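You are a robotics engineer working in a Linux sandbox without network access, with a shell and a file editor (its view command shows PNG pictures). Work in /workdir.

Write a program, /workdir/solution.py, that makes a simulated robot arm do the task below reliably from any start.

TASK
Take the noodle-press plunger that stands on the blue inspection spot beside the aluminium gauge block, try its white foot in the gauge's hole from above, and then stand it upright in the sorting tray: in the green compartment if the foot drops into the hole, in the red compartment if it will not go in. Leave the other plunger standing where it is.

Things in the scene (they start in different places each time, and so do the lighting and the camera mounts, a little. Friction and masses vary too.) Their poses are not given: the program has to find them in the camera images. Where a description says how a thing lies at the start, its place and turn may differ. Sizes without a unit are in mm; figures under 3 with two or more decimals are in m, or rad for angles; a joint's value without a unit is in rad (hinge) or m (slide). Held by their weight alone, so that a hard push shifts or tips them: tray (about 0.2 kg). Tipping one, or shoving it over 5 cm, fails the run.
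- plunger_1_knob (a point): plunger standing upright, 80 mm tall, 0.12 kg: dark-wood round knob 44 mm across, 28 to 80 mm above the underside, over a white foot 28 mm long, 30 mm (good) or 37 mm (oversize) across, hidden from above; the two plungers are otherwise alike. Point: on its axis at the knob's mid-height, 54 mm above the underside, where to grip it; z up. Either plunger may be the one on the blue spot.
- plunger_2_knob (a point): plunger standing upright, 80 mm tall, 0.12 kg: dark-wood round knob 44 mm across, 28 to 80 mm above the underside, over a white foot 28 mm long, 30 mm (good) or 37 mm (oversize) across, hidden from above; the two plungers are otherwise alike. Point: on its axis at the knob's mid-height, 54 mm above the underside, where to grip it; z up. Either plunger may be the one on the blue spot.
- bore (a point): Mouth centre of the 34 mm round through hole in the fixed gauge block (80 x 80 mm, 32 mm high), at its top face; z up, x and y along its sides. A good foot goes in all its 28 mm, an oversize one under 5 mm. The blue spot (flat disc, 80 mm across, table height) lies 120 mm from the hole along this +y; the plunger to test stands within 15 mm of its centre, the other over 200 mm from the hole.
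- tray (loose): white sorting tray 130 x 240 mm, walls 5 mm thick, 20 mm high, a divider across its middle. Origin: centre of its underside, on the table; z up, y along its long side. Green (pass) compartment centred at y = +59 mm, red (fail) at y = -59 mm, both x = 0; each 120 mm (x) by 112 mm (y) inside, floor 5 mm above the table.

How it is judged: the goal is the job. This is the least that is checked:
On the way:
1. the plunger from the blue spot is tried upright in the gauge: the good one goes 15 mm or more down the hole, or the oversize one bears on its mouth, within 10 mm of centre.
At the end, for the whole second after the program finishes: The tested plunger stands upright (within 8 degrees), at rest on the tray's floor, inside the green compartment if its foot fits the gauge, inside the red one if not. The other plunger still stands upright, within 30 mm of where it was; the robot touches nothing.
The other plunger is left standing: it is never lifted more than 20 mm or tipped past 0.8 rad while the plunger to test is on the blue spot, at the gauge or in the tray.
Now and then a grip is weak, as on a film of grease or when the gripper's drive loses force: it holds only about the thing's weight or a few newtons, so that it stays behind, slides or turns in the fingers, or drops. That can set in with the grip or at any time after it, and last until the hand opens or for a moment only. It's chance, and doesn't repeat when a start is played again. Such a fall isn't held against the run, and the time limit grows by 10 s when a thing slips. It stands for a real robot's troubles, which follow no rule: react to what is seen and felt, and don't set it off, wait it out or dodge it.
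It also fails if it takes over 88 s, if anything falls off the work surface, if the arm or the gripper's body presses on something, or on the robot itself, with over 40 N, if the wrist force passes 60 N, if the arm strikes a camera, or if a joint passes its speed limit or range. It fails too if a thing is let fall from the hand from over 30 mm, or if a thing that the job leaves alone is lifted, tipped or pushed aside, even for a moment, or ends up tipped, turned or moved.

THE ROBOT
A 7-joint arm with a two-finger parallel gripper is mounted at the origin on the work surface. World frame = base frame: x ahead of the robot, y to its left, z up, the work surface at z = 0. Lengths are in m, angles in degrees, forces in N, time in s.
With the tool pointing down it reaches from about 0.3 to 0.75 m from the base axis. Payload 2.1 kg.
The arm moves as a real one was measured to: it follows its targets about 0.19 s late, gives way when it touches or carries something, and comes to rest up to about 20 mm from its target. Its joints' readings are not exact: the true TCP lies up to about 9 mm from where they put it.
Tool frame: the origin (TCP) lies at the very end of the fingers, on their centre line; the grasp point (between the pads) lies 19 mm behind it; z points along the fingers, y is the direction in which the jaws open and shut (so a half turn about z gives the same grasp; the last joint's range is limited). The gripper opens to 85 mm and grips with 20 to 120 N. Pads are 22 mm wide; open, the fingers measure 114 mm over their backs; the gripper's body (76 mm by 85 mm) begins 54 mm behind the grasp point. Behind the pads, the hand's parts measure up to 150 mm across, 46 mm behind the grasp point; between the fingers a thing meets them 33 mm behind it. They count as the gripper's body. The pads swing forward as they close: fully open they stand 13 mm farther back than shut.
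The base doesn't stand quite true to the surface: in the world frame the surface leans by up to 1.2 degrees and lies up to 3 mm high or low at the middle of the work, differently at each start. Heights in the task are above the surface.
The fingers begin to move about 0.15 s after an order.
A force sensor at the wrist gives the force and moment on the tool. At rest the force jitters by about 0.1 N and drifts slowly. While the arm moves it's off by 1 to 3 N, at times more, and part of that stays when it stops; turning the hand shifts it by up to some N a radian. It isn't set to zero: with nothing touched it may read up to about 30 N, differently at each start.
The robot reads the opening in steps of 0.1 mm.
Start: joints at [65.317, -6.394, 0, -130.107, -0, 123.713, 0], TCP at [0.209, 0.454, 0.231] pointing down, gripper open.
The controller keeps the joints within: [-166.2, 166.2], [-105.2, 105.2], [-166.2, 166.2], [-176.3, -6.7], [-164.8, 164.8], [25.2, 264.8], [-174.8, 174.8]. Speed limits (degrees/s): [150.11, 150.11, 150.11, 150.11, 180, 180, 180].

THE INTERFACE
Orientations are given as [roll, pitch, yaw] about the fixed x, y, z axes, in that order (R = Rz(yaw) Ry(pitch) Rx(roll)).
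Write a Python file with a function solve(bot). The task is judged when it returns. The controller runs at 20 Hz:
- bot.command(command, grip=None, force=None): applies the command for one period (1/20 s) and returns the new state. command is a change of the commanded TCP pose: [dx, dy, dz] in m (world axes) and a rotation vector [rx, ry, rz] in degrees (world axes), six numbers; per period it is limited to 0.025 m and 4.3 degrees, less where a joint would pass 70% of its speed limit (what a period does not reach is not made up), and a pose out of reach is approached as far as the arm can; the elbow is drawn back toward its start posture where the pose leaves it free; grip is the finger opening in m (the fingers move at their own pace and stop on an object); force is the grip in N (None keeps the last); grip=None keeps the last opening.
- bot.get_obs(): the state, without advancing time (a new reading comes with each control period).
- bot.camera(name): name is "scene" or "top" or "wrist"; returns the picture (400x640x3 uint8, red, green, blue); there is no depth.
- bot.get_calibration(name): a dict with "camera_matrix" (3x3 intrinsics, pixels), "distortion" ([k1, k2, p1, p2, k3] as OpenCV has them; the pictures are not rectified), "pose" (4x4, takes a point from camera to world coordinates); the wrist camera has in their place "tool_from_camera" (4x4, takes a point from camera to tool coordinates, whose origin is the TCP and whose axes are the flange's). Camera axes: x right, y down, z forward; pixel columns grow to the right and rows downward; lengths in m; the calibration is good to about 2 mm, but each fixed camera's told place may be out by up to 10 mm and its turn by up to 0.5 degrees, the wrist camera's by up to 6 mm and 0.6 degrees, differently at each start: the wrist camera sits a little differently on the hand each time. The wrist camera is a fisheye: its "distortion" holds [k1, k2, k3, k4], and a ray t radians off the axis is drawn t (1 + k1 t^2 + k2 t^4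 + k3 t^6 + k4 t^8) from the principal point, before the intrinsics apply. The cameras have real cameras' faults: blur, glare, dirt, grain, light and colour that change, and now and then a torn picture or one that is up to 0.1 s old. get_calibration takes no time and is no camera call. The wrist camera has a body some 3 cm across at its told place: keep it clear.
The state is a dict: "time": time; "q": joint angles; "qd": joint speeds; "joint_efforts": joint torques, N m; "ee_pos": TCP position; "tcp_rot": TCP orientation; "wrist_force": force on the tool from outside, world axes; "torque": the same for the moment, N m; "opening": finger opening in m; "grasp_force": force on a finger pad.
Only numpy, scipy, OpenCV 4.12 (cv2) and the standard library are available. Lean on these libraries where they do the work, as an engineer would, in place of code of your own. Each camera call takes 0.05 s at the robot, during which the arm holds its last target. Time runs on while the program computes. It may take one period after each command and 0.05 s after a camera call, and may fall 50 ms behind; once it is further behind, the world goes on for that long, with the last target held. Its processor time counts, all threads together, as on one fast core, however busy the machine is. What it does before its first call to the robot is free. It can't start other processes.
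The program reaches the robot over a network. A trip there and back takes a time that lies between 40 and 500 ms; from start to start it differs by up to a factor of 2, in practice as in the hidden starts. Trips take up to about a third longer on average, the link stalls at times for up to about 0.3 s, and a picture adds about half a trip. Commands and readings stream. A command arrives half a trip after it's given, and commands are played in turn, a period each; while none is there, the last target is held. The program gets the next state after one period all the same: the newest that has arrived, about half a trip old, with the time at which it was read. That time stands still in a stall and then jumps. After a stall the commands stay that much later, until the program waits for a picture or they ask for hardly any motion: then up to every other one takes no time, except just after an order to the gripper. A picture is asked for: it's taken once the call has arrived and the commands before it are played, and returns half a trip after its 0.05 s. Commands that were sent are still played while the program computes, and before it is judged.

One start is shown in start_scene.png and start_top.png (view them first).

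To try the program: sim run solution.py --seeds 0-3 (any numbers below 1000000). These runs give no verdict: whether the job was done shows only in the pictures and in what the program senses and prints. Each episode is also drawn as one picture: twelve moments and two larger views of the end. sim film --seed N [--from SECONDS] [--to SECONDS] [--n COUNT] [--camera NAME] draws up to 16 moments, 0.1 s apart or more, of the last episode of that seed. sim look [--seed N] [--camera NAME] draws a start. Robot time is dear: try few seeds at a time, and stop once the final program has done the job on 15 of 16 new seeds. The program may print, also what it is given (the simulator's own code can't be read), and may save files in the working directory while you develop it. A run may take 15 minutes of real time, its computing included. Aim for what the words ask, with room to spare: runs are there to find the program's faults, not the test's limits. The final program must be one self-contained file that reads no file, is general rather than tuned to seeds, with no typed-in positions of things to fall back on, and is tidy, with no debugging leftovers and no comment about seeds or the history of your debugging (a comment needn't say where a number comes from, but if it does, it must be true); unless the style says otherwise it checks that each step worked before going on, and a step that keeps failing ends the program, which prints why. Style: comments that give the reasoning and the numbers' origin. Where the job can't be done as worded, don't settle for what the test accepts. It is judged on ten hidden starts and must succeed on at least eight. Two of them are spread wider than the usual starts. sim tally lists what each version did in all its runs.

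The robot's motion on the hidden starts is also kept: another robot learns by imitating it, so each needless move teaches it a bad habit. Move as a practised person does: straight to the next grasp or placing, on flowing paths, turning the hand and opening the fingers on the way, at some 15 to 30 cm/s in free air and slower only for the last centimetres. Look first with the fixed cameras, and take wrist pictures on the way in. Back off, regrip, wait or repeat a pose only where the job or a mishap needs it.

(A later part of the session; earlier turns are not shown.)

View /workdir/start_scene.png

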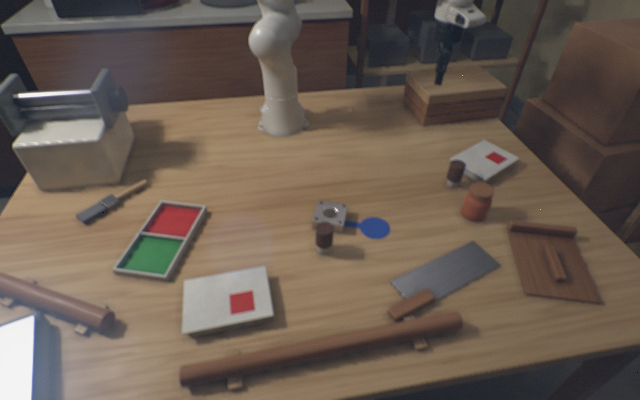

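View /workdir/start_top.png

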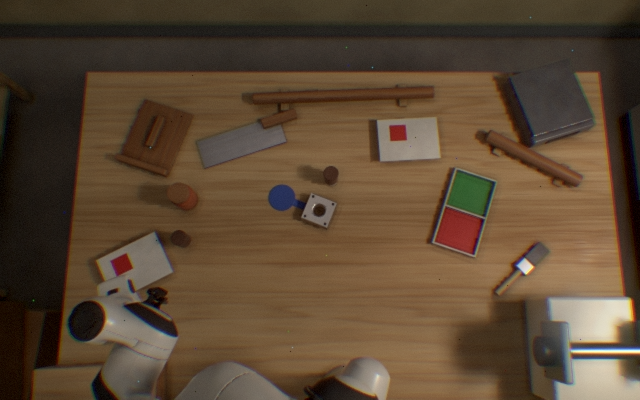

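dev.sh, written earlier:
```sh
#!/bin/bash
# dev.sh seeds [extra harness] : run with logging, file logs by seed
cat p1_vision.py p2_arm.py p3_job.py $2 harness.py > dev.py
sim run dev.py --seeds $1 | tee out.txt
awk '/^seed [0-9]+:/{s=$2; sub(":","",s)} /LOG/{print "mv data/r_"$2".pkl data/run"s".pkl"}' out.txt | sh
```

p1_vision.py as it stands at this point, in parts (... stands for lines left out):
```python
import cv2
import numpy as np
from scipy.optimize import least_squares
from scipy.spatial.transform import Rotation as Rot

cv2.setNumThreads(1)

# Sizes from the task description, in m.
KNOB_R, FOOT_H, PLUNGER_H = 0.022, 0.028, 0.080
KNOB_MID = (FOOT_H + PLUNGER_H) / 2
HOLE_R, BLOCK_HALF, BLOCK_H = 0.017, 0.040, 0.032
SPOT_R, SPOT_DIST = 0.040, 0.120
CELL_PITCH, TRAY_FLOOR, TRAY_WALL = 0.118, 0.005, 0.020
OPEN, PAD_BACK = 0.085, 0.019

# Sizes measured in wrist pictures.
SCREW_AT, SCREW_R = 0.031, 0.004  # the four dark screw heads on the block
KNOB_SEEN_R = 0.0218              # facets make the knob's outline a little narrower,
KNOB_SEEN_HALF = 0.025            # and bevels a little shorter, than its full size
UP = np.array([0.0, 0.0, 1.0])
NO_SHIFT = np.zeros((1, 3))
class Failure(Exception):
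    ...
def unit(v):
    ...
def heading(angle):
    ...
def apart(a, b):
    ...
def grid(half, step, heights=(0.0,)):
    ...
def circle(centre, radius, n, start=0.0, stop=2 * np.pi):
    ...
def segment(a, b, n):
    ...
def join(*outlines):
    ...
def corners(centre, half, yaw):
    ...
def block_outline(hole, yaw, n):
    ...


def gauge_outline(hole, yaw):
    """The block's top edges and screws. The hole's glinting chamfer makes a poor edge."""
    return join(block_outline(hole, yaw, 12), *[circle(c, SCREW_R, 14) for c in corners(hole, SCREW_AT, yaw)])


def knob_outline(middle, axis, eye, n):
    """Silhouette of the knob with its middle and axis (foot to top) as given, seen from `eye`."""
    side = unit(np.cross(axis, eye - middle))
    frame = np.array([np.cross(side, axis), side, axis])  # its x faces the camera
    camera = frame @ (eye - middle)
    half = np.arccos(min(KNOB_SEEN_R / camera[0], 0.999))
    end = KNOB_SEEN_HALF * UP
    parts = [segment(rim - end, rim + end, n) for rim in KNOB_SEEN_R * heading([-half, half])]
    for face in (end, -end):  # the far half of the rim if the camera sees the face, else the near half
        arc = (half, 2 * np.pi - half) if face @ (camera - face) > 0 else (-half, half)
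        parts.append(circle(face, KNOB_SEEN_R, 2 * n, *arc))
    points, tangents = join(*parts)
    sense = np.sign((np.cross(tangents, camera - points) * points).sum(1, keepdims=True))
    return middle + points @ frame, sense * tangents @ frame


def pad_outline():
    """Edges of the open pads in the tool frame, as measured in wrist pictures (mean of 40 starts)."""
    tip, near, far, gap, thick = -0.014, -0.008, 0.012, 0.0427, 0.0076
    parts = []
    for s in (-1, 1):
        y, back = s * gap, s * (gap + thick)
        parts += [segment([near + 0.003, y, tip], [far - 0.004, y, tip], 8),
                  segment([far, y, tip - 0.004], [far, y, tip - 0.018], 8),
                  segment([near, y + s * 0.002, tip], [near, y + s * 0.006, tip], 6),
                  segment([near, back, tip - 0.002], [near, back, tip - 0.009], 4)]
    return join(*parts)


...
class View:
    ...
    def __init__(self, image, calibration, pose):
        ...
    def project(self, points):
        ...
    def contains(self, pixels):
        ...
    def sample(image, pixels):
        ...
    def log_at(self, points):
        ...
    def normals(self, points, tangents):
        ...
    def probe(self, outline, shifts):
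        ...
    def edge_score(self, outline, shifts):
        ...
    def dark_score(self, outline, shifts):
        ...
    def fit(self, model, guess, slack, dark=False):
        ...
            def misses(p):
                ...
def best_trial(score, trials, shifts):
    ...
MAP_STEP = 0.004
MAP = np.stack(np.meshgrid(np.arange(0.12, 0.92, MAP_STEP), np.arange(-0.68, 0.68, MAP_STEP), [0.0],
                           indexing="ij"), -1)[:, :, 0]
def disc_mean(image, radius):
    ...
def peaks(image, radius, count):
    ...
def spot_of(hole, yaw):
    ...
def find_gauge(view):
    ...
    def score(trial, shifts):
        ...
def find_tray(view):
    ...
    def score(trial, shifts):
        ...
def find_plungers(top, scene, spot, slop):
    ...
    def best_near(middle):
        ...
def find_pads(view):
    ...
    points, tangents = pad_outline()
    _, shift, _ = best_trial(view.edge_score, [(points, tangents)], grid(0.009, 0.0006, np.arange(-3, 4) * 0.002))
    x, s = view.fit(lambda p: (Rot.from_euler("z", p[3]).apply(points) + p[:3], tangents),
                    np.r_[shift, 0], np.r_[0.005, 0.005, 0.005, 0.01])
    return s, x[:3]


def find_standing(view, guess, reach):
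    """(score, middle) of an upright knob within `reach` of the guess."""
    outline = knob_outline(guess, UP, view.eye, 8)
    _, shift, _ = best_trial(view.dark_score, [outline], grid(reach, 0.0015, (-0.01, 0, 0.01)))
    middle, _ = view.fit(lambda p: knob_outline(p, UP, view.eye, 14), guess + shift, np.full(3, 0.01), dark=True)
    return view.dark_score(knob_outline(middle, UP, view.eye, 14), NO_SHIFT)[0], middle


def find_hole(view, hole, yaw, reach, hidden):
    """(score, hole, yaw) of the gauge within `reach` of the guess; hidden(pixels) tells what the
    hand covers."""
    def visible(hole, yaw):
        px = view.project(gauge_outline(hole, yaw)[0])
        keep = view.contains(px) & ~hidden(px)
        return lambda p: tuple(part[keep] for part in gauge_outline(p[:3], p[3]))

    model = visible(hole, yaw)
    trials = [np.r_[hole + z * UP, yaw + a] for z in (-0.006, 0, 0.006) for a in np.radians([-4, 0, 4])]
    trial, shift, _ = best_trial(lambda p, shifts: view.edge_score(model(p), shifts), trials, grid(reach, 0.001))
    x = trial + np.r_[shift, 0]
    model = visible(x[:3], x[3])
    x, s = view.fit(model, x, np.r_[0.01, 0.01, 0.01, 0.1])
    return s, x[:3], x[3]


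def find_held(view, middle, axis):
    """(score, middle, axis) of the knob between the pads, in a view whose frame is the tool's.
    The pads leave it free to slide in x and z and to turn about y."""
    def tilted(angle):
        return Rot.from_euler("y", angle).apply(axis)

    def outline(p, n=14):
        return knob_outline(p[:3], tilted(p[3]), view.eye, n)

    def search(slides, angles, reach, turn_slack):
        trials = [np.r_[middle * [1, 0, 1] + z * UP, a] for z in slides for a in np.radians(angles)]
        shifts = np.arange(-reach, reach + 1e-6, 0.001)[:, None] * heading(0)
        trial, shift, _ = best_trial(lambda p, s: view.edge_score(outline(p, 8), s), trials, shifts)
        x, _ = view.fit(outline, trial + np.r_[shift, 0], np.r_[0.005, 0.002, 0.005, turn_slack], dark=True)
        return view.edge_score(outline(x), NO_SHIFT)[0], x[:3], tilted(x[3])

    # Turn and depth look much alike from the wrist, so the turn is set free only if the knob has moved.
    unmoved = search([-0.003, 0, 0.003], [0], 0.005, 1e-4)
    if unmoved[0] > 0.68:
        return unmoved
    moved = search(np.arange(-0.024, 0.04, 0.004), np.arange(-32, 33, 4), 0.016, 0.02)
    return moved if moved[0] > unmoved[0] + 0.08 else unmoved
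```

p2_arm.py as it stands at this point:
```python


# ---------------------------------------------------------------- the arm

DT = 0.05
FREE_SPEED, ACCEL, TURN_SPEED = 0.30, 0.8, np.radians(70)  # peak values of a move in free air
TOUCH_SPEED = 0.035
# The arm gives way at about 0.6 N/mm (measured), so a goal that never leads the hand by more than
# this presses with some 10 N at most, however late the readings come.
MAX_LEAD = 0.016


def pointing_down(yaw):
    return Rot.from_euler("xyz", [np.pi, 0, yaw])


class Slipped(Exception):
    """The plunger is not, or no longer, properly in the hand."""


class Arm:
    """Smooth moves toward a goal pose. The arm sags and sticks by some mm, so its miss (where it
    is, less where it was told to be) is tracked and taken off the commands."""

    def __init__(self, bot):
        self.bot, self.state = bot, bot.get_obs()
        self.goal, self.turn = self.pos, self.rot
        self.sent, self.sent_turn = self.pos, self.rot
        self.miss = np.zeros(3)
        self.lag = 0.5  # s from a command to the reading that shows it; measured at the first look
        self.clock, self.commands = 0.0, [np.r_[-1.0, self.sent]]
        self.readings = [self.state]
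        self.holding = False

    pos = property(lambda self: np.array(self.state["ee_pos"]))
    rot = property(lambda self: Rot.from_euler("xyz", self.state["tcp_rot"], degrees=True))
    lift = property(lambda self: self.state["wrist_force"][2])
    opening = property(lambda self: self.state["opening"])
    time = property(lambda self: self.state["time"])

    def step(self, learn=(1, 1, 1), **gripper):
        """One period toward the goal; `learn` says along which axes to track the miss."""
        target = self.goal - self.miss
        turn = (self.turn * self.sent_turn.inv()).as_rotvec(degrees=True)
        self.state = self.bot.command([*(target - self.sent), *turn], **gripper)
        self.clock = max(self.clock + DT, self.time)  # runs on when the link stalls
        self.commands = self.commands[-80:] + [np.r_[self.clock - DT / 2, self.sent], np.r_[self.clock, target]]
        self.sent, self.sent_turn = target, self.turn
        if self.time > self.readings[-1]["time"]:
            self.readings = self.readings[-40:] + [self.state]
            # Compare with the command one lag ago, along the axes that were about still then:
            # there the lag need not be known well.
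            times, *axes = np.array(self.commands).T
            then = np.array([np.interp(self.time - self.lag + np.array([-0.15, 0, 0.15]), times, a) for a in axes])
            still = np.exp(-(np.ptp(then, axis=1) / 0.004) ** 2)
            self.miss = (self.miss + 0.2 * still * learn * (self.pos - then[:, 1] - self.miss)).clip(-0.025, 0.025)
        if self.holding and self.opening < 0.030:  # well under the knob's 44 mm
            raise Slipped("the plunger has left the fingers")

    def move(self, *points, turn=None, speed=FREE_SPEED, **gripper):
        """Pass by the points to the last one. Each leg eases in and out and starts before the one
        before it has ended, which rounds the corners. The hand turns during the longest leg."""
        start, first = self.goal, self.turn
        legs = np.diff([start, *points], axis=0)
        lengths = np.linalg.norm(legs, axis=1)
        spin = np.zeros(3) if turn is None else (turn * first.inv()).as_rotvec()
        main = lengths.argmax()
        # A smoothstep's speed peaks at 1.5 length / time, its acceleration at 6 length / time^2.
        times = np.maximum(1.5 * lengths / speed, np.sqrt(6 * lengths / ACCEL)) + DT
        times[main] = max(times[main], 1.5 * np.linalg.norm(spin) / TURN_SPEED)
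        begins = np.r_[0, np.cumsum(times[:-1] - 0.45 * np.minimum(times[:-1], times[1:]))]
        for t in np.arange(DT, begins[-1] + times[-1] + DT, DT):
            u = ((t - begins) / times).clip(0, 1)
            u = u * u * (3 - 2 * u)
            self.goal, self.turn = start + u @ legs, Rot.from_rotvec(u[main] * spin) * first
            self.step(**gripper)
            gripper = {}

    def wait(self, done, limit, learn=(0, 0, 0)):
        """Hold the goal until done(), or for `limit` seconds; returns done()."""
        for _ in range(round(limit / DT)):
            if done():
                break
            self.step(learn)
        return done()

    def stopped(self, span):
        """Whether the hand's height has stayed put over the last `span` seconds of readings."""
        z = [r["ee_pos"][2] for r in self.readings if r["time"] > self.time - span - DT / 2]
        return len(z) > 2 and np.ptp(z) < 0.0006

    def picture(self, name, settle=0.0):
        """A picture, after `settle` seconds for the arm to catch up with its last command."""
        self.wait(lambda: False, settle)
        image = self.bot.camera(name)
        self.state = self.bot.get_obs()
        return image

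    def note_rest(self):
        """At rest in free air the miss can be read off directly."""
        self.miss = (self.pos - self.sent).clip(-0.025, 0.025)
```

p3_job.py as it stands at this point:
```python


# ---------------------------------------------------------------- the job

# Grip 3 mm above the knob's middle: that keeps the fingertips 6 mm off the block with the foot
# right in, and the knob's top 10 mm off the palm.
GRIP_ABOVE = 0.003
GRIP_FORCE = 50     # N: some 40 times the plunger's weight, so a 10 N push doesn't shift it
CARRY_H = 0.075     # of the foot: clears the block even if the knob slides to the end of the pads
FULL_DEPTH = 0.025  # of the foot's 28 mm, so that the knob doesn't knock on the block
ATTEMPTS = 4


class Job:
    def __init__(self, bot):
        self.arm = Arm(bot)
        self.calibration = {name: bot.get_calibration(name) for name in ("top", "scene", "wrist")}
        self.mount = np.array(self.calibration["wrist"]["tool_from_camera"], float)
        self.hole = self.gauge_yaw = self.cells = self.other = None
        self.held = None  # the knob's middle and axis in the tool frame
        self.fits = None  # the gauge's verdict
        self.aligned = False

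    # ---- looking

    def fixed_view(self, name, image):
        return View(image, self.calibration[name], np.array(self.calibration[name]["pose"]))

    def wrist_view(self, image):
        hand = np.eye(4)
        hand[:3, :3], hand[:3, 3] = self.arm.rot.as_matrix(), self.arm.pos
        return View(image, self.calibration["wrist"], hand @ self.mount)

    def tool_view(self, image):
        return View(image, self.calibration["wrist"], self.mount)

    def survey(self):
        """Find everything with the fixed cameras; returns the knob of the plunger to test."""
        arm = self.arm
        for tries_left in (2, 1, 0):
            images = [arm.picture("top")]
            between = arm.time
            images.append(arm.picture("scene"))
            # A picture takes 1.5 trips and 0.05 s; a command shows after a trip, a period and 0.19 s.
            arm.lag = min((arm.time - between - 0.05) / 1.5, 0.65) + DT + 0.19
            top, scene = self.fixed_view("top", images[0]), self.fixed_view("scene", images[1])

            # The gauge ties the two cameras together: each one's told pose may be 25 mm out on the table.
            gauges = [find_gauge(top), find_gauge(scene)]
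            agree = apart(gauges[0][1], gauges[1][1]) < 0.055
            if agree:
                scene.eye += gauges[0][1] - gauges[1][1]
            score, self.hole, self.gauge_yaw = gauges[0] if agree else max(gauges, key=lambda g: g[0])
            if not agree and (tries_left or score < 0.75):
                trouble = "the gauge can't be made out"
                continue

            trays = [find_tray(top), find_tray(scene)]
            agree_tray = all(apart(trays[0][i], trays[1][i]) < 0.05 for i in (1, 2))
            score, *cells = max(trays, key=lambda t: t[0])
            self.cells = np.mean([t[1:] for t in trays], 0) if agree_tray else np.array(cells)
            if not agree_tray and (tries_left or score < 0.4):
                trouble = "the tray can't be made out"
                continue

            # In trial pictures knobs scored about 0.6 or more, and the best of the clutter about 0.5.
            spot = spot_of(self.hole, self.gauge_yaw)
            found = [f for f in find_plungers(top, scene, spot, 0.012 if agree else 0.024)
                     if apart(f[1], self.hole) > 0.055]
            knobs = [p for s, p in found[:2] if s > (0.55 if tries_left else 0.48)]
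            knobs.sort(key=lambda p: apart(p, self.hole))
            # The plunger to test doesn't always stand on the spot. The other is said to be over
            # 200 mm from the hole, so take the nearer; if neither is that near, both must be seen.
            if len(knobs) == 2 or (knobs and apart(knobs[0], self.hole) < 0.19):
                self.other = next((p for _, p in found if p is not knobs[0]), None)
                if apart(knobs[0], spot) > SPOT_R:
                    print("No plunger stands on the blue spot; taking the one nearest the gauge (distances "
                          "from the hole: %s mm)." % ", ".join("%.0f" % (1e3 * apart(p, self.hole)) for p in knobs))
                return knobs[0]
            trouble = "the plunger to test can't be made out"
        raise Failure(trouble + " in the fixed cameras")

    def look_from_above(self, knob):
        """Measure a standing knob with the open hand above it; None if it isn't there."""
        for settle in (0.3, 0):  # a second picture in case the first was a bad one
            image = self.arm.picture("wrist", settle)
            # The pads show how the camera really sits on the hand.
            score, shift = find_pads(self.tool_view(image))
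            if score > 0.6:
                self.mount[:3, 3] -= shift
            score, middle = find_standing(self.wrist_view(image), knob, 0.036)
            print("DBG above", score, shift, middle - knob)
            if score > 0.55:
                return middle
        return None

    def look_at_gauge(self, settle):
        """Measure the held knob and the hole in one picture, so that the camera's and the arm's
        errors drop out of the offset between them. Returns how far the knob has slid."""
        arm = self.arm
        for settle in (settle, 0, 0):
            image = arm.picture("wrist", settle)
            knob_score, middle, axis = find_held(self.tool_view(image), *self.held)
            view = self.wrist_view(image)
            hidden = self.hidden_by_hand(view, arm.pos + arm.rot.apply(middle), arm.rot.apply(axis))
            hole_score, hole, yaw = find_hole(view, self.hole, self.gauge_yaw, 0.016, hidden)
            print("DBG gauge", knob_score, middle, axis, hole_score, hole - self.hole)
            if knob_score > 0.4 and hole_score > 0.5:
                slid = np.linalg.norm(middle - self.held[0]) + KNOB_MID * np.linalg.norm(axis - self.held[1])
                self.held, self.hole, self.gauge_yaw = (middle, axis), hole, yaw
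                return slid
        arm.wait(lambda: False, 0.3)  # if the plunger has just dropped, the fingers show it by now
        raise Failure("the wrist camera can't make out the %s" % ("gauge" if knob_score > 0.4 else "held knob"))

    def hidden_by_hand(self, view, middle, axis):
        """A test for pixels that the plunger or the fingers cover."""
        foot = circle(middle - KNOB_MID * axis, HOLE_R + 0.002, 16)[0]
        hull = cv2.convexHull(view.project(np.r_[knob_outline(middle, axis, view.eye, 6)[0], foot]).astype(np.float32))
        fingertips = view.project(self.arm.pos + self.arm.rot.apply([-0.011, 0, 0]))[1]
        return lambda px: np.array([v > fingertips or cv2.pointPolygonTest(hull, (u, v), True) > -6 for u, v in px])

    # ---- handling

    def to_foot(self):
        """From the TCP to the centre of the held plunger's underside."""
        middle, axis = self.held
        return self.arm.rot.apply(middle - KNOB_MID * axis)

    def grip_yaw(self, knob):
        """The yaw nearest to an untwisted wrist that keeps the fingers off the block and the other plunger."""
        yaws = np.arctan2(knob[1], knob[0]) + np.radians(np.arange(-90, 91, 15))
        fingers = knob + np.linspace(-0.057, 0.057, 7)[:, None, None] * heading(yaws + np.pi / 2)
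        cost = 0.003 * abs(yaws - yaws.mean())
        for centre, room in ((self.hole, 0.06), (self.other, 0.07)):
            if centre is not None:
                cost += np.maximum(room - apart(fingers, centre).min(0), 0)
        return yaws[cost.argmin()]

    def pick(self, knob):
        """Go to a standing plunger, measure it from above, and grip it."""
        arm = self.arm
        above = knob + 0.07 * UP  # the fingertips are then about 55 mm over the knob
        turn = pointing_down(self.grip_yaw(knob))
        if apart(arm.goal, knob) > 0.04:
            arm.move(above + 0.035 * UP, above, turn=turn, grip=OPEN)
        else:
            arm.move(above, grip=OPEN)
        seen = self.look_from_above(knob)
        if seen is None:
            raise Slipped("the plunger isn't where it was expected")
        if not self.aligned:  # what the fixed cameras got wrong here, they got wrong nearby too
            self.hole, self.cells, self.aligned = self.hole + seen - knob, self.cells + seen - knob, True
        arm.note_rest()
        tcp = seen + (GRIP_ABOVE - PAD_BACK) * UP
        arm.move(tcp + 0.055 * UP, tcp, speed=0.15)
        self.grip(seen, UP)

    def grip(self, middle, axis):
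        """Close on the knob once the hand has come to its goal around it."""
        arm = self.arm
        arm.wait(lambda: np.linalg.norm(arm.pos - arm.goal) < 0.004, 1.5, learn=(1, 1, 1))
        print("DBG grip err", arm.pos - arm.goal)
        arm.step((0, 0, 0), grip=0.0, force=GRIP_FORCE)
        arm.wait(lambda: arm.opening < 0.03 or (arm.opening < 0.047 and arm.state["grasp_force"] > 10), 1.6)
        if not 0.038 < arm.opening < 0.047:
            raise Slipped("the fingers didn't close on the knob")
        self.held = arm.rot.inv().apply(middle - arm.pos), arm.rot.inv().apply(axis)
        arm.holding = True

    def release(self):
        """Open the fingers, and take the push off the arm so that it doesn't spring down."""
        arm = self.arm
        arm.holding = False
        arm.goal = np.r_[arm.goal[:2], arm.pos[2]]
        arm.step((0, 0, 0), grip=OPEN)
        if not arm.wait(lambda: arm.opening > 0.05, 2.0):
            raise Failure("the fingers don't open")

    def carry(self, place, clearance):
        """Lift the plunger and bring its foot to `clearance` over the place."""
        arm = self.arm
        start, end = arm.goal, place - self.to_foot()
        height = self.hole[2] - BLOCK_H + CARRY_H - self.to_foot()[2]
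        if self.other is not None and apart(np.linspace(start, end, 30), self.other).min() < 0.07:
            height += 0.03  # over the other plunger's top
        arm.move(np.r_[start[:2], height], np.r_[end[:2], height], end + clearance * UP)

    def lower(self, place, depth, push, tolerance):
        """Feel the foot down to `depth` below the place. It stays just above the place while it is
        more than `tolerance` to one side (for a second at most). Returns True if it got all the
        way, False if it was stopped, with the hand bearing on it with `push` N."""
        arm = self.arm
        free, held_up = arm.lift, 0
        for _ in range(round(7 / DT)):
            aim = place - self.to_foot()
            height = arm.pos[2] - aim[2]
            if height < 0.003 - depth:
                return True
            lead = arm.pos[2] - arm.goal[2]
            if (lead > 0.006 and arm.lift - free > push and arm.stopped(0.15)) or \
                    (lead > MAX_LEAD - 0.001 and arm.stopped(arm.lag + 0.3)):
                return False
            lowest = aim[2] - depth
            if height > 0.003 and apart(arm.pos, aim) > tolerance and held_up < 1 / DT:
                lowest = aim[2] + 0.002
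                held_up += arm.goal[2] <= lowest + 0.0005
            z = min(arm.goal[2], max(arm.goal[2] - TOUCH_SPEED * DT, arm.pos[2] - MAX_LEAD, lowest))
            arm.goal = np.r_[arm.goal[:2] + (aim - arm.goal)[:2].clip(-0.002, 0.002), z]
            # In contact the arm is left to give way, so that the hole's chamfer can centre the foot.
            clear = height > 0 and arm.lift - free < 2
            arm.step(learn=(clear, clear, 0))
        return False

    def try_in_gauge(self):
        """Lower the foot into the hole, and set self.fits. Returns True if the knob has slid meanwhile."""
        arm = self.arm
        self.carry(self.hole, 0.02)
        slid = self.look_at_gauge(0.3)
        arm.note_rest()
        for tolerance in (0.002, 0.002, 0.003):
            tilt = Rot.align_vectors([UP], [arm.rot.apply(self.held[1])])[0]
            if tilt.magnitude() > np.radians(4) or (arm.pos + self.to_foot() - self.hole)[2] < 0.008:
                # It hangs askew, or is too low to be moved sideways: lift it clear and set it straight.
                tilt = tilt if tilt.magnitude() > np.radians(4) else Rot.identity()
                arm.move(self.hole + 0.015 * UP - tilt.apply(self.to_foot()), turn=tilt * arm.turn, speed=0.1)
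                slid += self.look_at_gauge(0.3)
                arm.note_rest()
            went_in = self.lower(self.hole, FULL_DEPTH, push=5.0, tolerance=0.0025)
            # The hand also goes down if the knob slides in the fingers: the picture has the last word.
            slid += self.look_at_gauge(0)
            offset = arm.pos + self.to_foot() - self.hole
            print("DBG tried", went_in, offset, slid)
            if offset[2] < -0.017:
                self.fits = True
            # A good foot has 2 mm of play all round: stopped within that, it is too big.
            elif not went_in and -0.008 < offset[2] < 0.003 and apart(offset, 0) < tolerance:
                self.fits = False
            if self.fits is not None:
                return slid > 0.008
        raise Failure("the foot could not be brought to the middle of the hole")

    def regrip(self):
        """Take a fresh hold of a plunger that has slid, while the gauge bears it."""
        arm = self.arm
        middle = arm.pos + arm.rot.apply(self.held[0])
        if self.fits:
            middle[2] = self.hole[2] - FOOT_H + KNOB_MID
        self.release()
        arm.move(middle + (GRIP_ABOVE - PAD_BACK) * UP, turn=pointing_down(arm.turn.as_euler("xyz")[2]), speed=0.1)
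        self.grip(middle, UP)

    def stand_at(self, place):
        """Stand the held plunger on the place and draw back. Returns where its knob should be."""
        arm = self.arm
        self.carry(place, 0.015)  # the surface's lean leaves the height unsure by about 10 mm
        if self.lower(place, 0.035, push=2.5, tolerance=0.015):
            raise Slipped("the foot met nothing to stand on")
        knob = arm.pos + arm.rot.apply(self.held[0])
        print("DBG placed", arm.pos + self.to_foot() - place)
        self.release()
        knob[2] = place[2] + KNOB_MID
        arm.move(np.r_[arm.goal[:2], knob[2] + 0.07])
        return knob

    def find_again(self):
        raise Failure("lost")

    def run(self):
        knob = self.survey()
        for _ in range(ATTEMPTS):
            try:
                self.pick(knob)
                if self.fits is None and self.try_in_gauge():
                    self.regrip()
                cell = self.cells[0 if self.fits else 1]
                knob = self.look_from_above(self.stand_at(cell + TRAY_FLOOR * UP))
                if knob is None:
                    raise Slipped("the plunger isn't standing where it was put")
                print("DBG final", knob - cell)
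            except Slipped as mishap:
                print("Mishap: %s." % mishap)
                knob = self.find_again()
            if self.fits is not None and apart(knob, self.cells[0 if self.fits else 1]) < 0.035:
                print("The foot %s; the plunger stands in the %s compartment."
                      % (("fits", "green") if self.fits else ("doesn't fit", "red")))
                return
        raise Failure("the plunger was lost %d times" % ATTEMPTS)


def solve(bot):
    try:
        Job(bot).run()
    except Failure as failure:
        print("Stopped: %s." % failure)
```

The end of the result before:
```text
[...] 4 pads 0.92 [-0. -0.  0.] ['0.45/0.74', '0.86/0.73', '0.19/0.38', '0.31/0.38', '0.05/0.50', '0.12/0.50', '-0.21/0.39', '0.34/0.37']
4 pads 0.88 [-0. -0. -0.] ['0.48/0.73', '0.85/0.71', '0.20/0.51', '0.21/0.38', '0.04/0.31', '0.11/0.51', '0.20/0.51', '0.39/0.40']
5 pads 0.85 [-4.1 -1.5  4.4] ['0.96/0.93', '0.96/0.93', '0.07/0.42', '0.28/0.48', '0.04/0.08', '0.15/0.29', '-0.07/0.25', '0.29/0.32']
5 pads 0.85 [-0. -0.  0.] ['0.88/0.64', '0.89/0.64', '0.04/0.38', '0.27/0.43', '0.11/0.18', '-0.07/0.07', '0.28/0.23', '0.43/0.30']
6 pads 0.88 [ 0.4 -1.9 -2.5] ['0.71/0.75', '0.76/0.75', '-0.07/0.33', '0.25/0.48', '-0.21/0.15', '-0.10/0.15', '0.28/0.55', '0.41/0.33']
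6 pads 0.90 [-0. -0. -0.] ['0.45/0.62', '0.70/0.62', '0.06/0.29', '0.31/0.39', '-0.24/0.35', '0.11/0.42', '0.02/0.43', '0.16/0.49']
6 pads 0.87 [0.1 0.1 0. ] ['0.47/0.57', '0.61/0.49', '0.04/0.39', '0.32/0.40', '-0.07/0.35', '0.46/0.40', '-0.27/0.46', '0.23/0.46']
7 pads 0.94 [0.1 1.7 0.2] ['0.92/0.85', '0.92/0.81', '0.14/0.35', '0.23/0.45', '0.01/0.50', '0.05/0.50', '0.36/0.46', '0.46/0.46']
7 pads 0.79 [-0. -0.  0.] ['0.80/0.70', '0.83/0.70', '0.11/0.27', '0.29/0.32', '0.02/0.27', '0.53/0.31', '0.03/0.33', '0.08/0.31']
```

```bash
cd /workdir; python3 - <<'E'
s=open('p1_vision.py').read()
a=s.index('def knob_outline');b=s.index('def pad_outline')
s=s[:a]+'''def cylinder_outline(middle, axis, radius, half_length, eye, n):
    """Silhouette of a cylinder seen from `eye`."""
    side = unit(np.cross(axis, eye - middle))
    frame = np.array([np.cross(side, axis), side, axis])  # its x faces the camera
    camera = frame @ (eye - middle)
    half = np.arccos(min(radius / camera[0], 0.999))
    end = half_length * UP
    parts = [segment(rim - end, rim + end, n) for rim in radius * heading([-half, half])]
    for face in (end, -end):  # the far half of the rim if the camera sees the face, else the near half
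        arc = (half, 2 * np.pi - half) if face @ (camera - face) > 0 else (-half, half)
        parts.append(circle(face, radius, 2 * n, *arc))
    points, tangents = join(*parts)
    sense = np.sign((np.cross(tangents, camera - points) * points).sum(1, keepdims=True))
    return middle + points @ frame, sense * tangents @ frame


def knob_outline(middle, axis, eye, n):
    """A plunger's pose is given by its knob's middle and its axis, from foot to top."""
    return cylinder_outline(middle, axis, KNOB_SEEN_R, KNOB_SEEN_HALF, eye, n)


'''+s[b:]
s=s.replace("HOLE_R, BLOCK_HALF","FOOT_RADII = 0.015, 0.0185\nHOLE_R, BLOCK_HALF",1)
a=s.index('def find_standing');b=s.index('def find_hole')
s=s[:a]+'''def find_standing(view, guess, reach):
    """(score, middle) of an upright knob within `reach` of the guess."""
    outline = knob_outline(guess, UP, view.eye, 8)
    _, shift, rough = best_trial(view.edge_score, [outline], grid(reach, 0.0015, (-0.01, 0, 0.01)))
    middle, _ = view.fit(lambda p: knob_outline(p, UP, view.eye, 14), guess + shift, np.full(3, 0.01), dark=True)
    return max(rough, view.edge_score(knob_outline(middle, UP, view.eye, 14), NO_SHIFT)[0]), middle


def find_lying(view, guess, reach):
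    """(score, middle, axis) of a plunger on its side within `reach` of the guess."""
    def axis_of(p):
        return np.cos(p[4]) * heading(p[3]) + np.sin(p[4]) * UP

    def outline(p, n=14):
        return knob_outline(p[:3], axis_of(p), view.eye, n)

    def score(p, shifts):
        return view.edge_score(outline(p, 6), shifts)

    def foot_evidence(axis):
        centre = x[:3] - (KNOB_MID - FOOT_H / 2) * axis
        edges = max(view.edge_score(cylinder_outline(centre, axis, r, FOOT_H / 2, view.eye, 8), NO_SHIFT)[0]
                    for r in FOOT_RADII)
        return edges + 0.5 * view.log_at(centre + grid(0.006, 0.003)).min(-1).mean()  # white: no colour is dark

    x, shift, _ = best_trial(score, [np.r_[guess, a, 0] for a in np.radians(np.arange(0, 180, 12))], grid(reach, 0.002))
    trials = [x + np.r_[shift + z * UP, a, e] for z in (0, 0.015) for a in (-0.1, 0, 0.1) for e in (-0.3, 0, 0.3)]
    x, shift, _ = best_trial(score, trials, grid(0.009, 0.001))
    x, _ = view.fit(outline, x + np.r_[shift, 0, 0], np.r_[0.01, 0.01, 0.01, 0.2, 0.05], dark=True)
    return view.edge_score(outline(x), NO_SHIFT)[0], x[:3], max((axis_of(x), -axis_of(x)), key=foot_evidence)


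def redness(view, middle):
    """Tells the dark wood of a knob from a red label of the same size."""
    c = view.log_at(middle + grid(0.009, 0.003))
    return np.median(c[:, 0] - c[:, 1])


def dark_places(view, height, count):
    """Places on the map where there is a knob-sized dark patch at this height."""
    px = view.project(MAP + height * UP)
    bright = view.sample(view.log, px)[..., :2].mean(-1)
    inside = view.contains(px).astype(np.float32)
    around = disc_mean(bright * inside, 0.05) / (disc_mean(inside, 0.05) + 1e-3)
    return peaks(disc_mean((around - bright) * inside, 0.018), 0.03, count)


'''+s[b:]
open('p1_vision.py','w').write(s)

s=open('p2_arm.py').read()
s=s.replace("TOUCH_SPEED = 0.035","TOUCH_SPEED = 0.03")
s=s.replace("        self.miss = np.zeros(3)\n","        self.miss, self.offset = np.zeros(3), np.zeros(3)  # as known, and as allowed for so far\n")
s=s.replace('''    def step(self, learn=(1, 1, 1), **gripper):
        """One period toward the goal; `learn` says along which axes to track the miss."""
        target = self.goal - self.miss
''','''    def step(self, learn=False, **gripper):
        """One period toward the goal. `learn` (for all axes or for each) turns on the tracking of the
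        miss. That is for the last stretch of an approach: the joints' friction makes it depend on
        the direction of travel, and a contact would falsify it."""
        self.offset += (self.miss - self.offset).clip(-0.0015, 0.0015)
        target = self.goal - self.offset
''')
s=s.replace("speed=FREE_SPEED, **gripper):","speed=FREE_SPEED, learn=False, **gripper):").replace("self.step(**gripper)","self.step(learn, **gripper)")
s=s.replace("limit, learn=(0, 0, 0)):","limit, learn=False):")
a=s.index('    def picture(')
s=s[:a]+'''    def pause(self, seconds):
        self.wait(lambda: False, seconds)

    def picture(self, name):
        image = self.bot.camera(name)
        self.state = self.bot.get_obs()
        return image

    def note_rest(self):
        """At rest in free air the miss can be read off directly."""
        if np.linalg.norm(self.pos - self.sent) > 0.025 or (self.rot * self.sent_turn.inv()).magnitude() > 0.06:
            # More than friction explains: the controller has cut commands short. Go on from here.
            self.goal = self.sent = self.pos
            self.turn = self.sent_turn = self.rot
            self.offset = np.zeros(3)
        self.miss = self.pos - self.sent
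'''
s=s.replace("TOUCH_SPEED = 0.03\n","TOUCH_SPEED = 0.03\nSETTLE = 0.3  # s before a picture: the arm is 0.19 s late, and a picture may be 0.1 s old\n")
open('p2_arm.py','w').write(s)

s=open('p3_job.py').read()
def rep(a,b):
    global s
    assert a in s,a
    s=s.replace(a,b)
def between(a,b,new):
    global s
    i=s.index(a);j=s.index(b,i); s=s[:i]+new+s[j:]
rep("        self.aligned = False\n","        self.first_top = self.knob_redness = None\n        self.home = self.arm.pos, self.arm.rot\n")
rep("            # The gauge ties","            self.first_top = top\n\n            # The gauge ties")
between("    def look_from_above","    def hidden_by_hand",'''    def look_from_above(self, knob):
        """Measure a standing knob from above, with the hand open."""
        self.arm.pause(SETTLE)
        for _ in range(2):  # a second picture in case the first was a bad one
            image = self.arm.picture("wrist")
            score, shift = find_pads(self.tool_view(image))
            if score > 0.6:  # the pads show how the camera really sits on the hand
                self.mount[:3, 3] -= shift
            view = self.wrist_view(image)
            score, middle = find_standing(view, knob, 0.036)
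            print("DBG above %.2f" % score, shift, middle - knob, redness(view, middle))
            if score > KNOB_SCORE:
                if self.knob_redness is None:
                    self.knob_redness = redness(view, middle)
                    # What the fixed cameras got wrong here, they got wrong nearby too.
                    self.hole, self.cells = self.hole + middle - knob, self.cells + middle - knob
                self.arm.note_rest()
                return middle
        raise Slipped("the plunger isn't standing where it should")

    def look_at_gauge(self):
        """Measure the held knob and the hole in one picture, so that the camera's and the arm's
        errors drop out of the offset between them. Returns how far the plunger has slid."""
        arm = self.arm
        for _ in range(3):
            image = arm.picture("wrist")
            knob_score, middle, axis = find_held(self.tool_view(image), *self.held)
            view = self.wrist_view(image)
            hidden = self.hidden_by_hand(view, arm.pos + arm.rot.apply(middle), arm.rot.apply(axis))
            hole_score, hole, yaw = find_hole(view, self.hole, self.gauge_yaw, 0.016, hidden)
            print("DBG gauge %.2f" % knob_score, middle, axis, "%.2f" % hole_score, hole - self.hole)
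            if knob_score > 0.4 and hole_score > 0.5:
                slid = np.linalg.norm(middle - self.held[0]) + KNOB_MID * np.linalg.norm(axis - self.held[1])
                self.held, self.hole, self.gauge_yaw = (middle, axis), hole, yaw
                return slid
            arm.pause(0.2)  # if the plunger has just dropped, the fingers will show it
        raise Failure("the wrist camera can't make out the %s" % ("gauge" if knob_score > 0.4 else "held knob"))

''')
between("    def pick(","    def grip(",'''    def pick(self, knob):
        """Go to a standing plunger, measure it from above, and grip it."""
        arm = self.arm
        above = knob + HOVER * UP
        if np.linalg.norm(arm.goal - above) > 0.03:
            arm.move(above + 0.035 * UP, above, turn=pointing_down(self.grip_yaw(knob)), grip=OPEN)
        knob = self.look_from_above(knob)
        tcp = knob + (GRIP_ABOVE - PAD_BACK) * UP
        arm.move(tcp + 0.055 * UP, tcp, speed=0.15, learn=True)  # in line before the fingers pass the top
        self.grip(knob, UP)

''')
rep("1.5, learn=(1, 1, 1))","arm.lag + 0.6, learn=True)")
rep("arm.step((0, 0, 0), grip=0.0","arm.step(grip=0.0");rep("arm.step((0, 0, 0), grip=OPEN","arm.step(grip=OPEN")
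between("    def carry(","    def regrip(",'''    def carry(self, place, clearance):
        """Lift the plunger and bring its foot to `clearance` over the place."""
        arm = self.arm
        start, end = arm.goal, place - self.to_foot()
        height = self.table() + CARRY_H - self.to_foot()[2]
        if self.other is not None and apart(np.linspace(start, end, 30), self.other).min() < 0.07:
            height += 0.03  # over the other plunger's top
        arm.move(np.r_[start[:2], height], np.r_[end[:2], height], end + clearance * UP)

    def lower(self, place, depth, push, tolerance):
        """Feel the foot down to `depth` below the place, or until something bears it with `push` N.
        Returns the TCP's positions while it was borne, or None if it got all the way down."""
        arm = self.arm
        free, borne, waited, stuck = arm.lift, [], 0.0, 0.0
        centred = False
        for _ in range(round(8 / DT)):
            aim = place - self.to_foot()
            height, in_line = arm.pos[2] - aim[2], apart(arm.pos, aim) < tolerance
            if height < 0.003 - depth:
                return None
            if arm.lift - free > 2:
                borne.append(arm.pos)
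                centred |= in_line
            # A foot that has landed to one side gets a second in which to slide to the middle.
            if arm.lift - free > push and arm.stopped(0.15) and (centred or len(borne) > 1 / DT):
                break
            if stuck > arm.lag + 1:  # the force is in doubt, but the hand is clearly held up
                break
            lowest = aim[2] - depth
            if height > 0.003 and not in_line and waited < 0.6:  # give the hand time to get in line
                lowest = aim[2]
                waited += DT * (arm.goal[2] <= lowest)
            z = min(arm.goal[2], max(arm.goal[2] - TOUCH_SPEED * DT, arm.pos[2] - MAX_LEAD, lowest))
            stuck = stuck + DT if arm.pos[2] - z > 0.008 and arm.stopped(0.3) else 0.0
            arm.goal = np.r_[arm.goal[:2] + (aim - arm.goal)[:2].clip(-0.0015, 0.0015), z]
            steer = height > -0.004  # deeper than that the hole guides the foot, and the arm gives way
            arm.step(learn=np.array([steer, steer, False]))
        return np.array(borne + [arm.pos])

    def try_in_gauge(self):
        """Lower the foot into the hole, and set self.fits. Returns True if the plunger has slid meanwhile."""
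        arm = self.arm
        self.carry(self.hole, 0.02)
        arm.pause(SETTLE)
        slid = self.look_at_gauge()
        for _ in range(3):
            tilt = Rot.align_vectors([UP], [arm.rot.apply(self.held[1])])[0]
            askew = tilt.magnitude() > np.radians(4)
            if askew or (arm.pos + self.to_foot() - self.hole)[2] < 0.008:
                # It has turned in the fingers, or is too low to be steered: lift it clear and set it straight.
                tilt = tilt if askew else Rot.identity()
                clear = self.hole + 0.02 * UP - tilt.apply(self.to_foot())
                arm.move(np.r_[arm.goal[:2], clear[2] + 0.01], clear, turn=tilt * arm.turn, speed=0.1)
                arm.pause(SETTLE)
                slid += self.look_at_gauge()
            arm.note_rest()
            borne = self.lower(self.hole, FULL_DEPTH, push=4.0, tolerance=0.002)
            # The hand also goes down if the knob slides in the fingers: the picture has the last word.
            slid += self.look_at_gauge()
            depth = (self.hole - arm.pos - self.to_foot())[2]
            print("DBG tried", arm.pos + self.to_foot() - self.hole, slid, None if borne is None else apart(borne + self.to_foot(), self.hole))
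            if depth > 0.017:
                self.fits = True
            # A good foot has 2 mm of play and the chamfer adds nearly 3, so it can't be stopped within
            # 3 mm of the middle. The nearest approach counts: pressing makes the soft arm drift outward.
            elif borne is not None and -0.004 < depth < 0.008 and apart(borne + self.to_foot(), self.hole).min() < 0.003:
                self.fits = False
            if self.fits is not None:
                return slid > 0.009
        raise Failure("the foot could not be brought to the middle of the hole")

''')
between("    def stand_at(","def solve(",'''    def set_down(self, place):
        """Lower the plunger onto the place and let go. Returns where its knob should now be."""
        if self.lower(place, 0.035, push=2.5, tolerance=0.02) is None:
            raise Slipped("the foot met nothing to stand on")
        foot = self.arm.pos + self.to_foot()
        print("DBG placed", foot - place)
        self.release()
        return np.r_[foot[:2], place[2] + KNOB_MID]

    def sort(self):
        """Stand the plunger in its compartment and draw back; returns its knob as seen there."""
        self.carry(self.cell(), 0.018)  # the surface's lean leaves the floor's height unsure by about 10 mm
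        knob = self.set_down(self.cell())
        self.arm.move(np.r_[self.arm.goal[:2], knob[2] + HOVER])
        return self.look_from_above(knob)

    # ---- after a mishap

    def search(self, places):
        """The plunger's (middle, axis) in a wrist picture, standing or lying near one of the places
        or at some dark patch; None if it isn't to be seen."""
        view = self.wrist_view(self.arm.picture("wrist"))
        self.arm.note_rest()
        fingertips = view.project(self.arm.pos + self.arm.rot.apply([-0.011, 0, -0.013]))[1]
        found = []
        for place in [*places, *dark_places(view, self.table() + 0.03, 10)]:
            px = view.project(np.r_[place[:2], self.table() + 0.03])
            between_fingers = abs(px[0] - view.project(self.arm.pos)[0]) < 100
            if not view.contains(px) or (px[1] > fingertips and not between_fingers):
                continue
            rests = [0.003] + [BLOCK_H] * bool(apart(place, self.hole) < 0.07)
            for rest in rests:
                found.append((*find_standing(view, np.r_[place[:2], self.table() + rest + KNOB_MID], 0.027), UP))
                found.append(find_lying(view, np.r_[place[:2], self.table() + rest + KNOB_R], 0.024))
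        for f in sorted(found, key=lambda f: -f[0])[:4]: print("DBG loose", f, redness(view, f[1]))
        found = [(score, middle, axis) for score, middle, axis in found
                 if score > KNOB_SCORE + 0.05 and middle[2] > self.table() + 0.01
                 and (self.other is None or apart(middle, self.other) > 0.04)
                 and (self.knob_redness is None or redness(view, middle) < self.knob_redness + 0.3)]
        return max(found, key=lambda f: f[0])[1:] if found else None

    def search_over(self, place):
        """Rise, and search from high over the place, where the wrist camera takes in some 30 by 50 cm."""
        arm = self.arm
        height = self.table() + 0.19
        arm.move(np.r_[arm.goal[:2], max(arm.goal[2], height - 0.05)])
        arm.move(np.r_[place[:2], height], turn=pointing_down(np.arctan2(place[1], place[0])))
        arm.pause(SETTLE)
        return self.search([place, self.hole, *self.cells])

    def find_again(self):
        """Find the lost plunger, and stand it up if it lies; returns its knob."""
        arm = self.arm
        last = arm.pos
        arm.holding = False
        arm.step(grip=OPEN)
        arm.pause(0.4)
        found = self.search_over(last)
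        if found is None:
            # It has rolled out of sight: clear the top camera's view, and see what has darkened since the start.
            arm.move(self.home[0], turn=self.home[1])
            arm.pause(SETTLE)
            points = MAP + KNOB_R * UP
            darker = (self.first_top.log_at(points) - self.fixed_view("top", arm.picture("top")).log_at(points)).max(-1)
            change = (disc_mean(darker, 0.018) - disc_mean(darker, 0.06)) * within_reach(MAP)
            found = self.search_over(peaks(change, 0.04, 1)[0])
        if found is None:
            raise Failure("the plunger can't be found again")
        if not within_reach(found[0]):
            raise Failure("the plunger has rolled out of reach")
        return found[0] if found[1] is UP else self.stand_up(*found)

    def stand_up(self, middle, axis):
        """Stand a lying plunger on the blue spot, or in its compartment if that is known; returns its knob.
        The hand takes it leaning 30 degrees toward the knob's top, and so leans 60 the other way once
        the plunger is upright, which still keeps its body 45 mm off the table."""
        arm = self.arm

        def grasp(middle, axis):
            level = unit(axis * [1, 1, 0])
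            z = -np.cos(LEAN) * UP - np.sin(LEAN) * level
            y = np.cross(UP, level)
            if np.cross(y, z) @ arm.turn.apply([1, 0, 0]) < 0:  # the same grasp with less twist
                y = -y
            # 5 mm high, so that the pads' corners clear the table.
            return middle + 0.005 * UP + PAD_BACK * z, z, Rot.from_matrix(np.c_[np.cross(y, z), y, z])

        tcp, z, turn = grasp(middle, axis)
        arm.move(tcp - 0.09 * z, turn=turn, grip=0.07)
        arm.pause(SETTLE)
        score, middle, seen = find_lying(self.wrist_view(arm.picture("wrist")), middle, 0.02)
        print("DBG lying", score, middle, seen)
        if score < KNOB_SCORE:
            raise Slipped("the plunger has rolled on")
        axis = seen * np.sign(seen @ axis)
        arm.note_rest()
        tcp, z, turn = grasp(middle, axis)
        arm.move(tcp - 0.05 * z, tcp, turn=turn, speed=0.1, learn=True)
        self.grip(middle, axis)

        # Leaning across the line from the base keeps the wrist within its reach and range; of the
        # two sides, take the one away from the other plunger.
        place = spot_of(self.hole, self.gauge_yaw) if self.fits is None else self.cell()
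        upright = Rot.align_vectors([UP], [axis])[0] * turn
        across = heading(np.arctan2(place[1], place[0]) + np.pi / 2)
        if self.other is not None and across @ (self.other - place) < 0:
            across = -across
        pointing = upright.apply(UP)
        upright = Rot.from_euler("z", np.arctan2(across[1], across[0]) - np.arctan2(pointing[1], pointing[0])) * upright
        end = place - upright.apply(self.held[0] - KNOB_MID * self.held[1])
        height = self.table() + 0.16
        arm.move(np.r_[tcp[:2], height])
        arm.move(np.r_[end[:2], height], turn=self.halfway(upright))
        arm.move(end + 0.1 * UP, turn=upright)
        arm.move(end + 0.025 * UP, speed=0.15)
        arm.pause(arm.lag)
        arm.note_rest()
        knob = self.set_down(place)
        arm.move(arm.goal - 0.04 * across + 0.09 * UP)
        arm.move(knob + HOVER * UP, turn=pointing_down(np.arctan2(place[1], place[0])))
        return knob

    def halfway(self, upright):
        return pointing_down(np.arctan2(self.arm.goal[1], self.arm.goal[0]))

    # ---- all of it

    def run(self):
        knob = self.survey()
        for _ in range(ATTEMPTS):
            try:
                if knob is None:
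                    knob = self.find_again()
                    if self.is_sorted(knob):
                        knob = self.look_from_above(knob)
                if not self.is_sorted(knob):
                    self.pick(knob)
                    if self.fits is None and self.try_in_gauge():
                        self.regrip()
                    knob = self.sort()
                if self.is_sorted(knob):
                    print("DBG final", knob - self.cell())
                    print("The foot %s; the plunger stands in the %s compartment."
                          % (("fits", "green") if self.fits else ("doesn't fit", "red")))
                    return
            except Slipped as mishap:
                print("Mishap: %s." % mishap)
                knob = None
        raise Failure("%d attempts went wrong" % ATTEMPTS)


''')
rep("    # ---- looking\n",'''    def table(self):
        return self.hole[2] - BLOCK_H

    def cell(self):
        """The middle of the floor of the compartment that the verdict calls for."""
        return np.r_[self.cells[0 if self.fits else 1][:2], self.table() + TRAY_FLOOR]

    def is_sorted(self, knob):
        """Within 35 mm of the middle, the foot is clear of the walls whichever way the tray is turned."""
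        return self.fits is not None and apart(knob, self.cell()) < 0.035

    # ---- looking
''')
rep("ATTEMPTS = 4\n",'''HOVER = 0.07        # of the TCP over the knob's middle: the open fingers clear its top by 55 mm
LEAN = np.radians(30)
KNOB_SCORE = 0.55   # in trial wrist pictures knobs scored over 0.6, and chance fits up to 0.53
ATTEMPTS = 4


def within_reach(p):
    return (apart(p, 0) > 0.28) & (apart(p, 0) < 0.78)
''')
open('p3_job.py','w').write(s)
E
./dev.sh 3-10
```

```text
seed 3: ran (19.14 s, 0.9 s of it while the program computed)
  peaks (forces smoothed over 0.04 s; joint_speed as a share of its limit): {'wrist_N': 10.65, 'joint_speed': 0.19}
  printed:
    No plunger stands on the blue spot; taking the one nearest the gauge (distances from the hole: 147, 345 mm).
    DBG above 0.87 [-0.0003 -0.0002 -0.0008] [ 0.0049  0.0037 -0.0055] 0.215487
    DBG grip err [-0.0028 -0.0012  0.0017]
    DBG gauge 0.79 [-0.0027  0.     -0.0164] [-0.0053  0.0079 -1.    ] 0.84 [-0.0012 -0.0012  0.0051]
    DBG gauge 0.77 [-0.0028  0.     -0.0166] [-0.0053  0.0079 -1.    ] 0.86 [-0.0014  0.0004 -0.0008]
    DBG tried [ 0.0053  0.0005 -0.0016] 0.0031818796816112105 [0.0028 0.0028 0.003  0.003 ]
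    DBG placed [ 0.0025  0.0012 -0.0035]
    DBG above 0.80 [-0.0001  0.     -0.0001] [-0.     -0.0022 -0.006 ] 0.23877335
    DBG final [ 0.0025 -0.001   0.048 ]
    The foot doesn't fit; the plunger stands in the red compartment.
    LOG 16973_21843
seed 4: ran (20.43 s, 1.12 s of it while the program computed)
  peaks (forces smoothed over 0.04 s; joint_speed as a share of its limit): {'wrist_N': 7.55, 'joint_speed': 0.18}
  printed:
    DBG above 0.91 [-0.0012 -0.      0.0064] [ 0.014  -0.0051  0.0007] 0.22094727
    DBG grip err [-0.0026 -0.      0.0019]
    DBG gauge 0.69 [-0.0047  0.     -0.0168] [-0.0042 -0.0041 -1.    ] 0.85 [-0.0013 -0.0014  0.0035]
    DBG gauge 0.66 [-0.0061 -0.0001 -0.0185] [-0.0042 -0.0041 -1.    ] 0.77 [-0.0007  0.001  -0.0003]
    DBG tried [-0.0011 -0.0015 -0.0224] 0.005107033816118915 None
    DBG placed [0.0015 0.0019 0.0036]
    DBG above 0.89 [ 0. -0. -0.] [ 0.0008 -0.0021  0.0039] 0.23784685
    DBG final [ 0.0023 -0.0002  0.0579]
    The foot fits; the plunger stands in the green compartment.
    LOG 16974_21845
seed 5: ran (20.6 s, 0.94 s of it while the program computed)
  peaks (forces smoothed over 0.04 s; joint_speed as a share of its limit): {'wrist_N': 12.49, 'joint_speed': 0.29}
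  printed:
    No plunger stands on the blue spot; taking the one nearest the gauge (distances from the hole: 211, 341 mm).
    DBG above 0.96 [-0.0041 -0.0015  0.0043] [ 0.0101 -0.0065 -0.0017] 0.2668202
    DBG grip err [-0.0029  0.0005  0.001 ]
    DBG gauge 0.79 [-0.0045 -0.0003 -0.0151] [-0.004 -0.004 -1.   ] 0.81 [-0.0047  0.0027  0.0047]
    DBG gauge 0.78 [-0.0045 -0.0005 -0.0152] [-0.004 -0.004 -1.   ] 0.70 [-0.0003  0.0006 -0.0002]
    DBG tried [ 0.0014 -0.0005 -0.0032] 0.002148277322862351 [0.0014 0.0015 0.0015 0.0015 0.0015]
    DBG placed [ 0.0018  0.0001 -0.0071]
    DBG above 0.84 [-0.     -0.      0.0001] [ 0.0012 -0.0027 -0.0085] 0.26594067
    DBG final [ 0.003  -0.0026  0.0455]
    The foot doesn't fit; the plunger stands in the red compartment.
    LOG 16977_21847
seed 6: ran (19.7 s, 0.89 s of it while the program computed)
  peaks (forces smoothed over 0.04 s; joint_speed as a share of its limit): {'wrist_N': 8.64, 'joint_speed': 0.19}
  printed:
    DBG above 0.76 [ 0.0004 -0.0019 -0.0025] [ 0.0017 -0.0029  0.0017] 0.188025
    DBG grip err [0.0011 0.0008 0.0037]
    DBG gauge 0.78 [-0.0022 -0.0002 -0.0183] [-0.0093  0.0131 -0.9999] 0.98 [ 0.0036 -0.001   0.0036]
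    DBG gauge 0.74 [-0.0023 -0.0002 -0.0185] [-0.0093  0.0131 -0.9999] 0.62 [-0.0008  0.0006 -0.0004]
    DBG tried [ 0.0043 -0.0003 -0.0019] 0.003165259059557837 [0.001  0.0011 0.0011 0.0022 0.0022]
    DBG placed [ 0.0021  0.001  -0.0018]
    DBG above 0.70 [0.     0.0001 0.    ] [-0.0004 -0.0025 -0.0021] 0.17798042
    DBG final [ 0.0018 -0.0015  0.0519]
    The foot doesn't fit; the plunger stands in the red compartment.
    LOG 16974_21849
seed 7: ran (23.01 s, 0.94 s of it while the program computed)
  peaks (forces smoothed over 0.04 s; joint_speed as a share of its limit): {'wrist_N': 10.44, 'joint_speed': 0.16}
  printed:
    DBG above 0.92 [0.0001 0.0017 0.0002] [ 0.0086 -0.0039  0.0039] 0.1383233
    DBG grip err [-0.0034 -0.0003  0.0006]
    DBG gauge 0.80 [-0.0051 -0.0003 -0.0147] [-0.0033 -0.0024 -1.    ] 0.81 [-0.0059 -0.002   0.0006]
    DBG gauge 0.73 [-0.006  -0.0003 -0.0157] [-0.0033 -0.0024 -1.    ] 0.77 [-0.0009  0.0006 -0.0001]
    DBG tried [-0.0004 -0.0012 -0.0237] 0.004294423299482012 None
    DBG placed [ 0.0003  0.0006 -0.0063]
    DBG above 0.92 [-0. -0.  0.] [-0.0042 -0.0038 -0.009 ] 0.15923262
    DBG final [-0.0039 -0.0032  0.045 ]
    The foot fits; the plunger stands in the green compartment.
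    LOG 17002_22636
seed 8: ran (20.49 s, 0.8 s of it while the program computed)
  peaks (forces smoothed over 0.04 s; joint_speed as a share of its limit): {'wrist_N': 9.45, 'joint_speed': 0.21}
  printed:
    No plunger stands on the blue spot; taking the one nearest the gauge (distances from the hole: 94, 254 mm).
    DBG above 0.90 [0.0018 0.0021 0.0005] [ 0.0039  0.0014 -0.0007] 0.30003643
    DBG grip err [-0.0009 -0.0005  0.0023]
    DBG gauge 0.80 [ 0.0003  0.     -0.0184] [-0.0124  0.0093 -0.9999] 1.00 [-0.0008  0.001   0.0038]
    DBG gauge 0.78 [ 0.0001  0.     -0.0186] [-0.0124  0.0093 -0.9999] 0.98 [-0.0013  0.     -0.001 ]
    DBG tried [ 0.001   0.0004 -0.0025] 0.0020965955558250064 [0.0006 0.001  0.001  0.001  0.001  0.001  0.001  0.001  0.001  0.0011 0.0011]
    DBG placed [0.0022 0.0025 0.0005]
    DBG above 0.92 [-0. -0.  0.] [ 0.0001 -0.0009 -0.0012] 0.30772638
    DBG final [0.0023 0.0015 0.0528]
    The foot doesn't fit; the plunger stands in the red compartment.
    LOG 16998_22639
seed 9: ran (21.27 s, 0.95 s of it while the program computed)
  peaks (forces smoothed over 0.04 s; joint_speed as a share of its limit): {'wrist_N': 9.78, 'joint_speed': 0.26}
  printed:
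    No plunger stands on the blue spot; taking the one nearest the gauge (distances from the hole: 132, 379 mm).
    DBG above 0.83 [ 0.0002 -0.0024  0.    ] [-0.0048 -0.0095 -0.0018] 0.2324934
    DBG grip err [ 0.0019 -0.0004  0.0013]
    DBG gauge 0.83 [-0.003  -0.0001 -0.0176] [-0.0126  0.0037 -0.9999] 0.70 [ 0.001  -0.0007  0.0037]
    DBG gauge 0.79 [-0.003  -0.0001 -0.0177] [-0.0126  0.0037 -0.9999] 0.76 [-0.0018  0.     -0.0018]
    DBG tried [ 0.002   0.0001 -0.0015] 0.0025469142693698493 [0.001  0.0017 0.002  0.002  0.002 ]
    DBG placed [0.0022 0.0009 0.0037]
    DBG above 0.82 [ 0. -0. -0.] [-0.0008 -0.0019  0.0037] 0.2151823
    DBG final [ 0.0015 -0.001   0.0577]
    The foot doesn't fit; the plunger stands in the red compartment.
    LOG 16995_22642
seed 10: ran (20.06 s, 0.92 s of it while the program computed)
  peaks (forces smoothed over 0.04 s; joint_speed as a share of its limit): {'wrist_N': 8.55, 'joint_speed': 0.21}
  printed:
    DBG above 0.90 [0.0037 0.0038 0.0045] [ 0.006  -0.0067  0.0003] 0.26767588
    DBG grip err [-0.0024 -0.0002  0.0025]
    DBG gauge 0.77 [-0.0039  0.0002 -0.016 ] [-0.0077  0.0027 -1.    ] 0.96 [-0.0018 -0.0016  0.0025]
    DBG gauge 0.75 [-0.0049  0.0001 -0.0171] [-0.0077  0.0027 -1.    ] 0.96 [-0.0003  0.0015 -0.0003]
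    DBG tried [-0.001  -0.0011 -0.0234] 0.004396266215503311 None
    DBG placed [ 0.0018  0.0017 -0.0011]
    DBG above 0.86 [ 0.     -0.     -0.0001] [-0.     -0.0028 -0.0023] 0.25138617
    DBG final [ 0.0017 -0.0012  0.0517]
    The foot fits; the plunger stands in the green compartment.
    LOG 16999_22795
seed 3 drawn, picture: /workdir/pics/film_21_3.png
seed 4 drawn, picture: /workdir/pics/film_21_4.png
seed 5 drawn, picture: /workdir/pics/film_21_5.png
seed 6 drawn, picture: /workdir/pics/film_21_6.png
seed 7 drawn, picture: /workdir/pics/film_21_7.png
seed 8 drawn, picture: /workdir/pics/film_21_8.png
seed 9 drawn, picture: /workdir/pics/film_21_9.png
seed 10 drawn, picture: /workdir/pics/film_21_10.png
8 run
```

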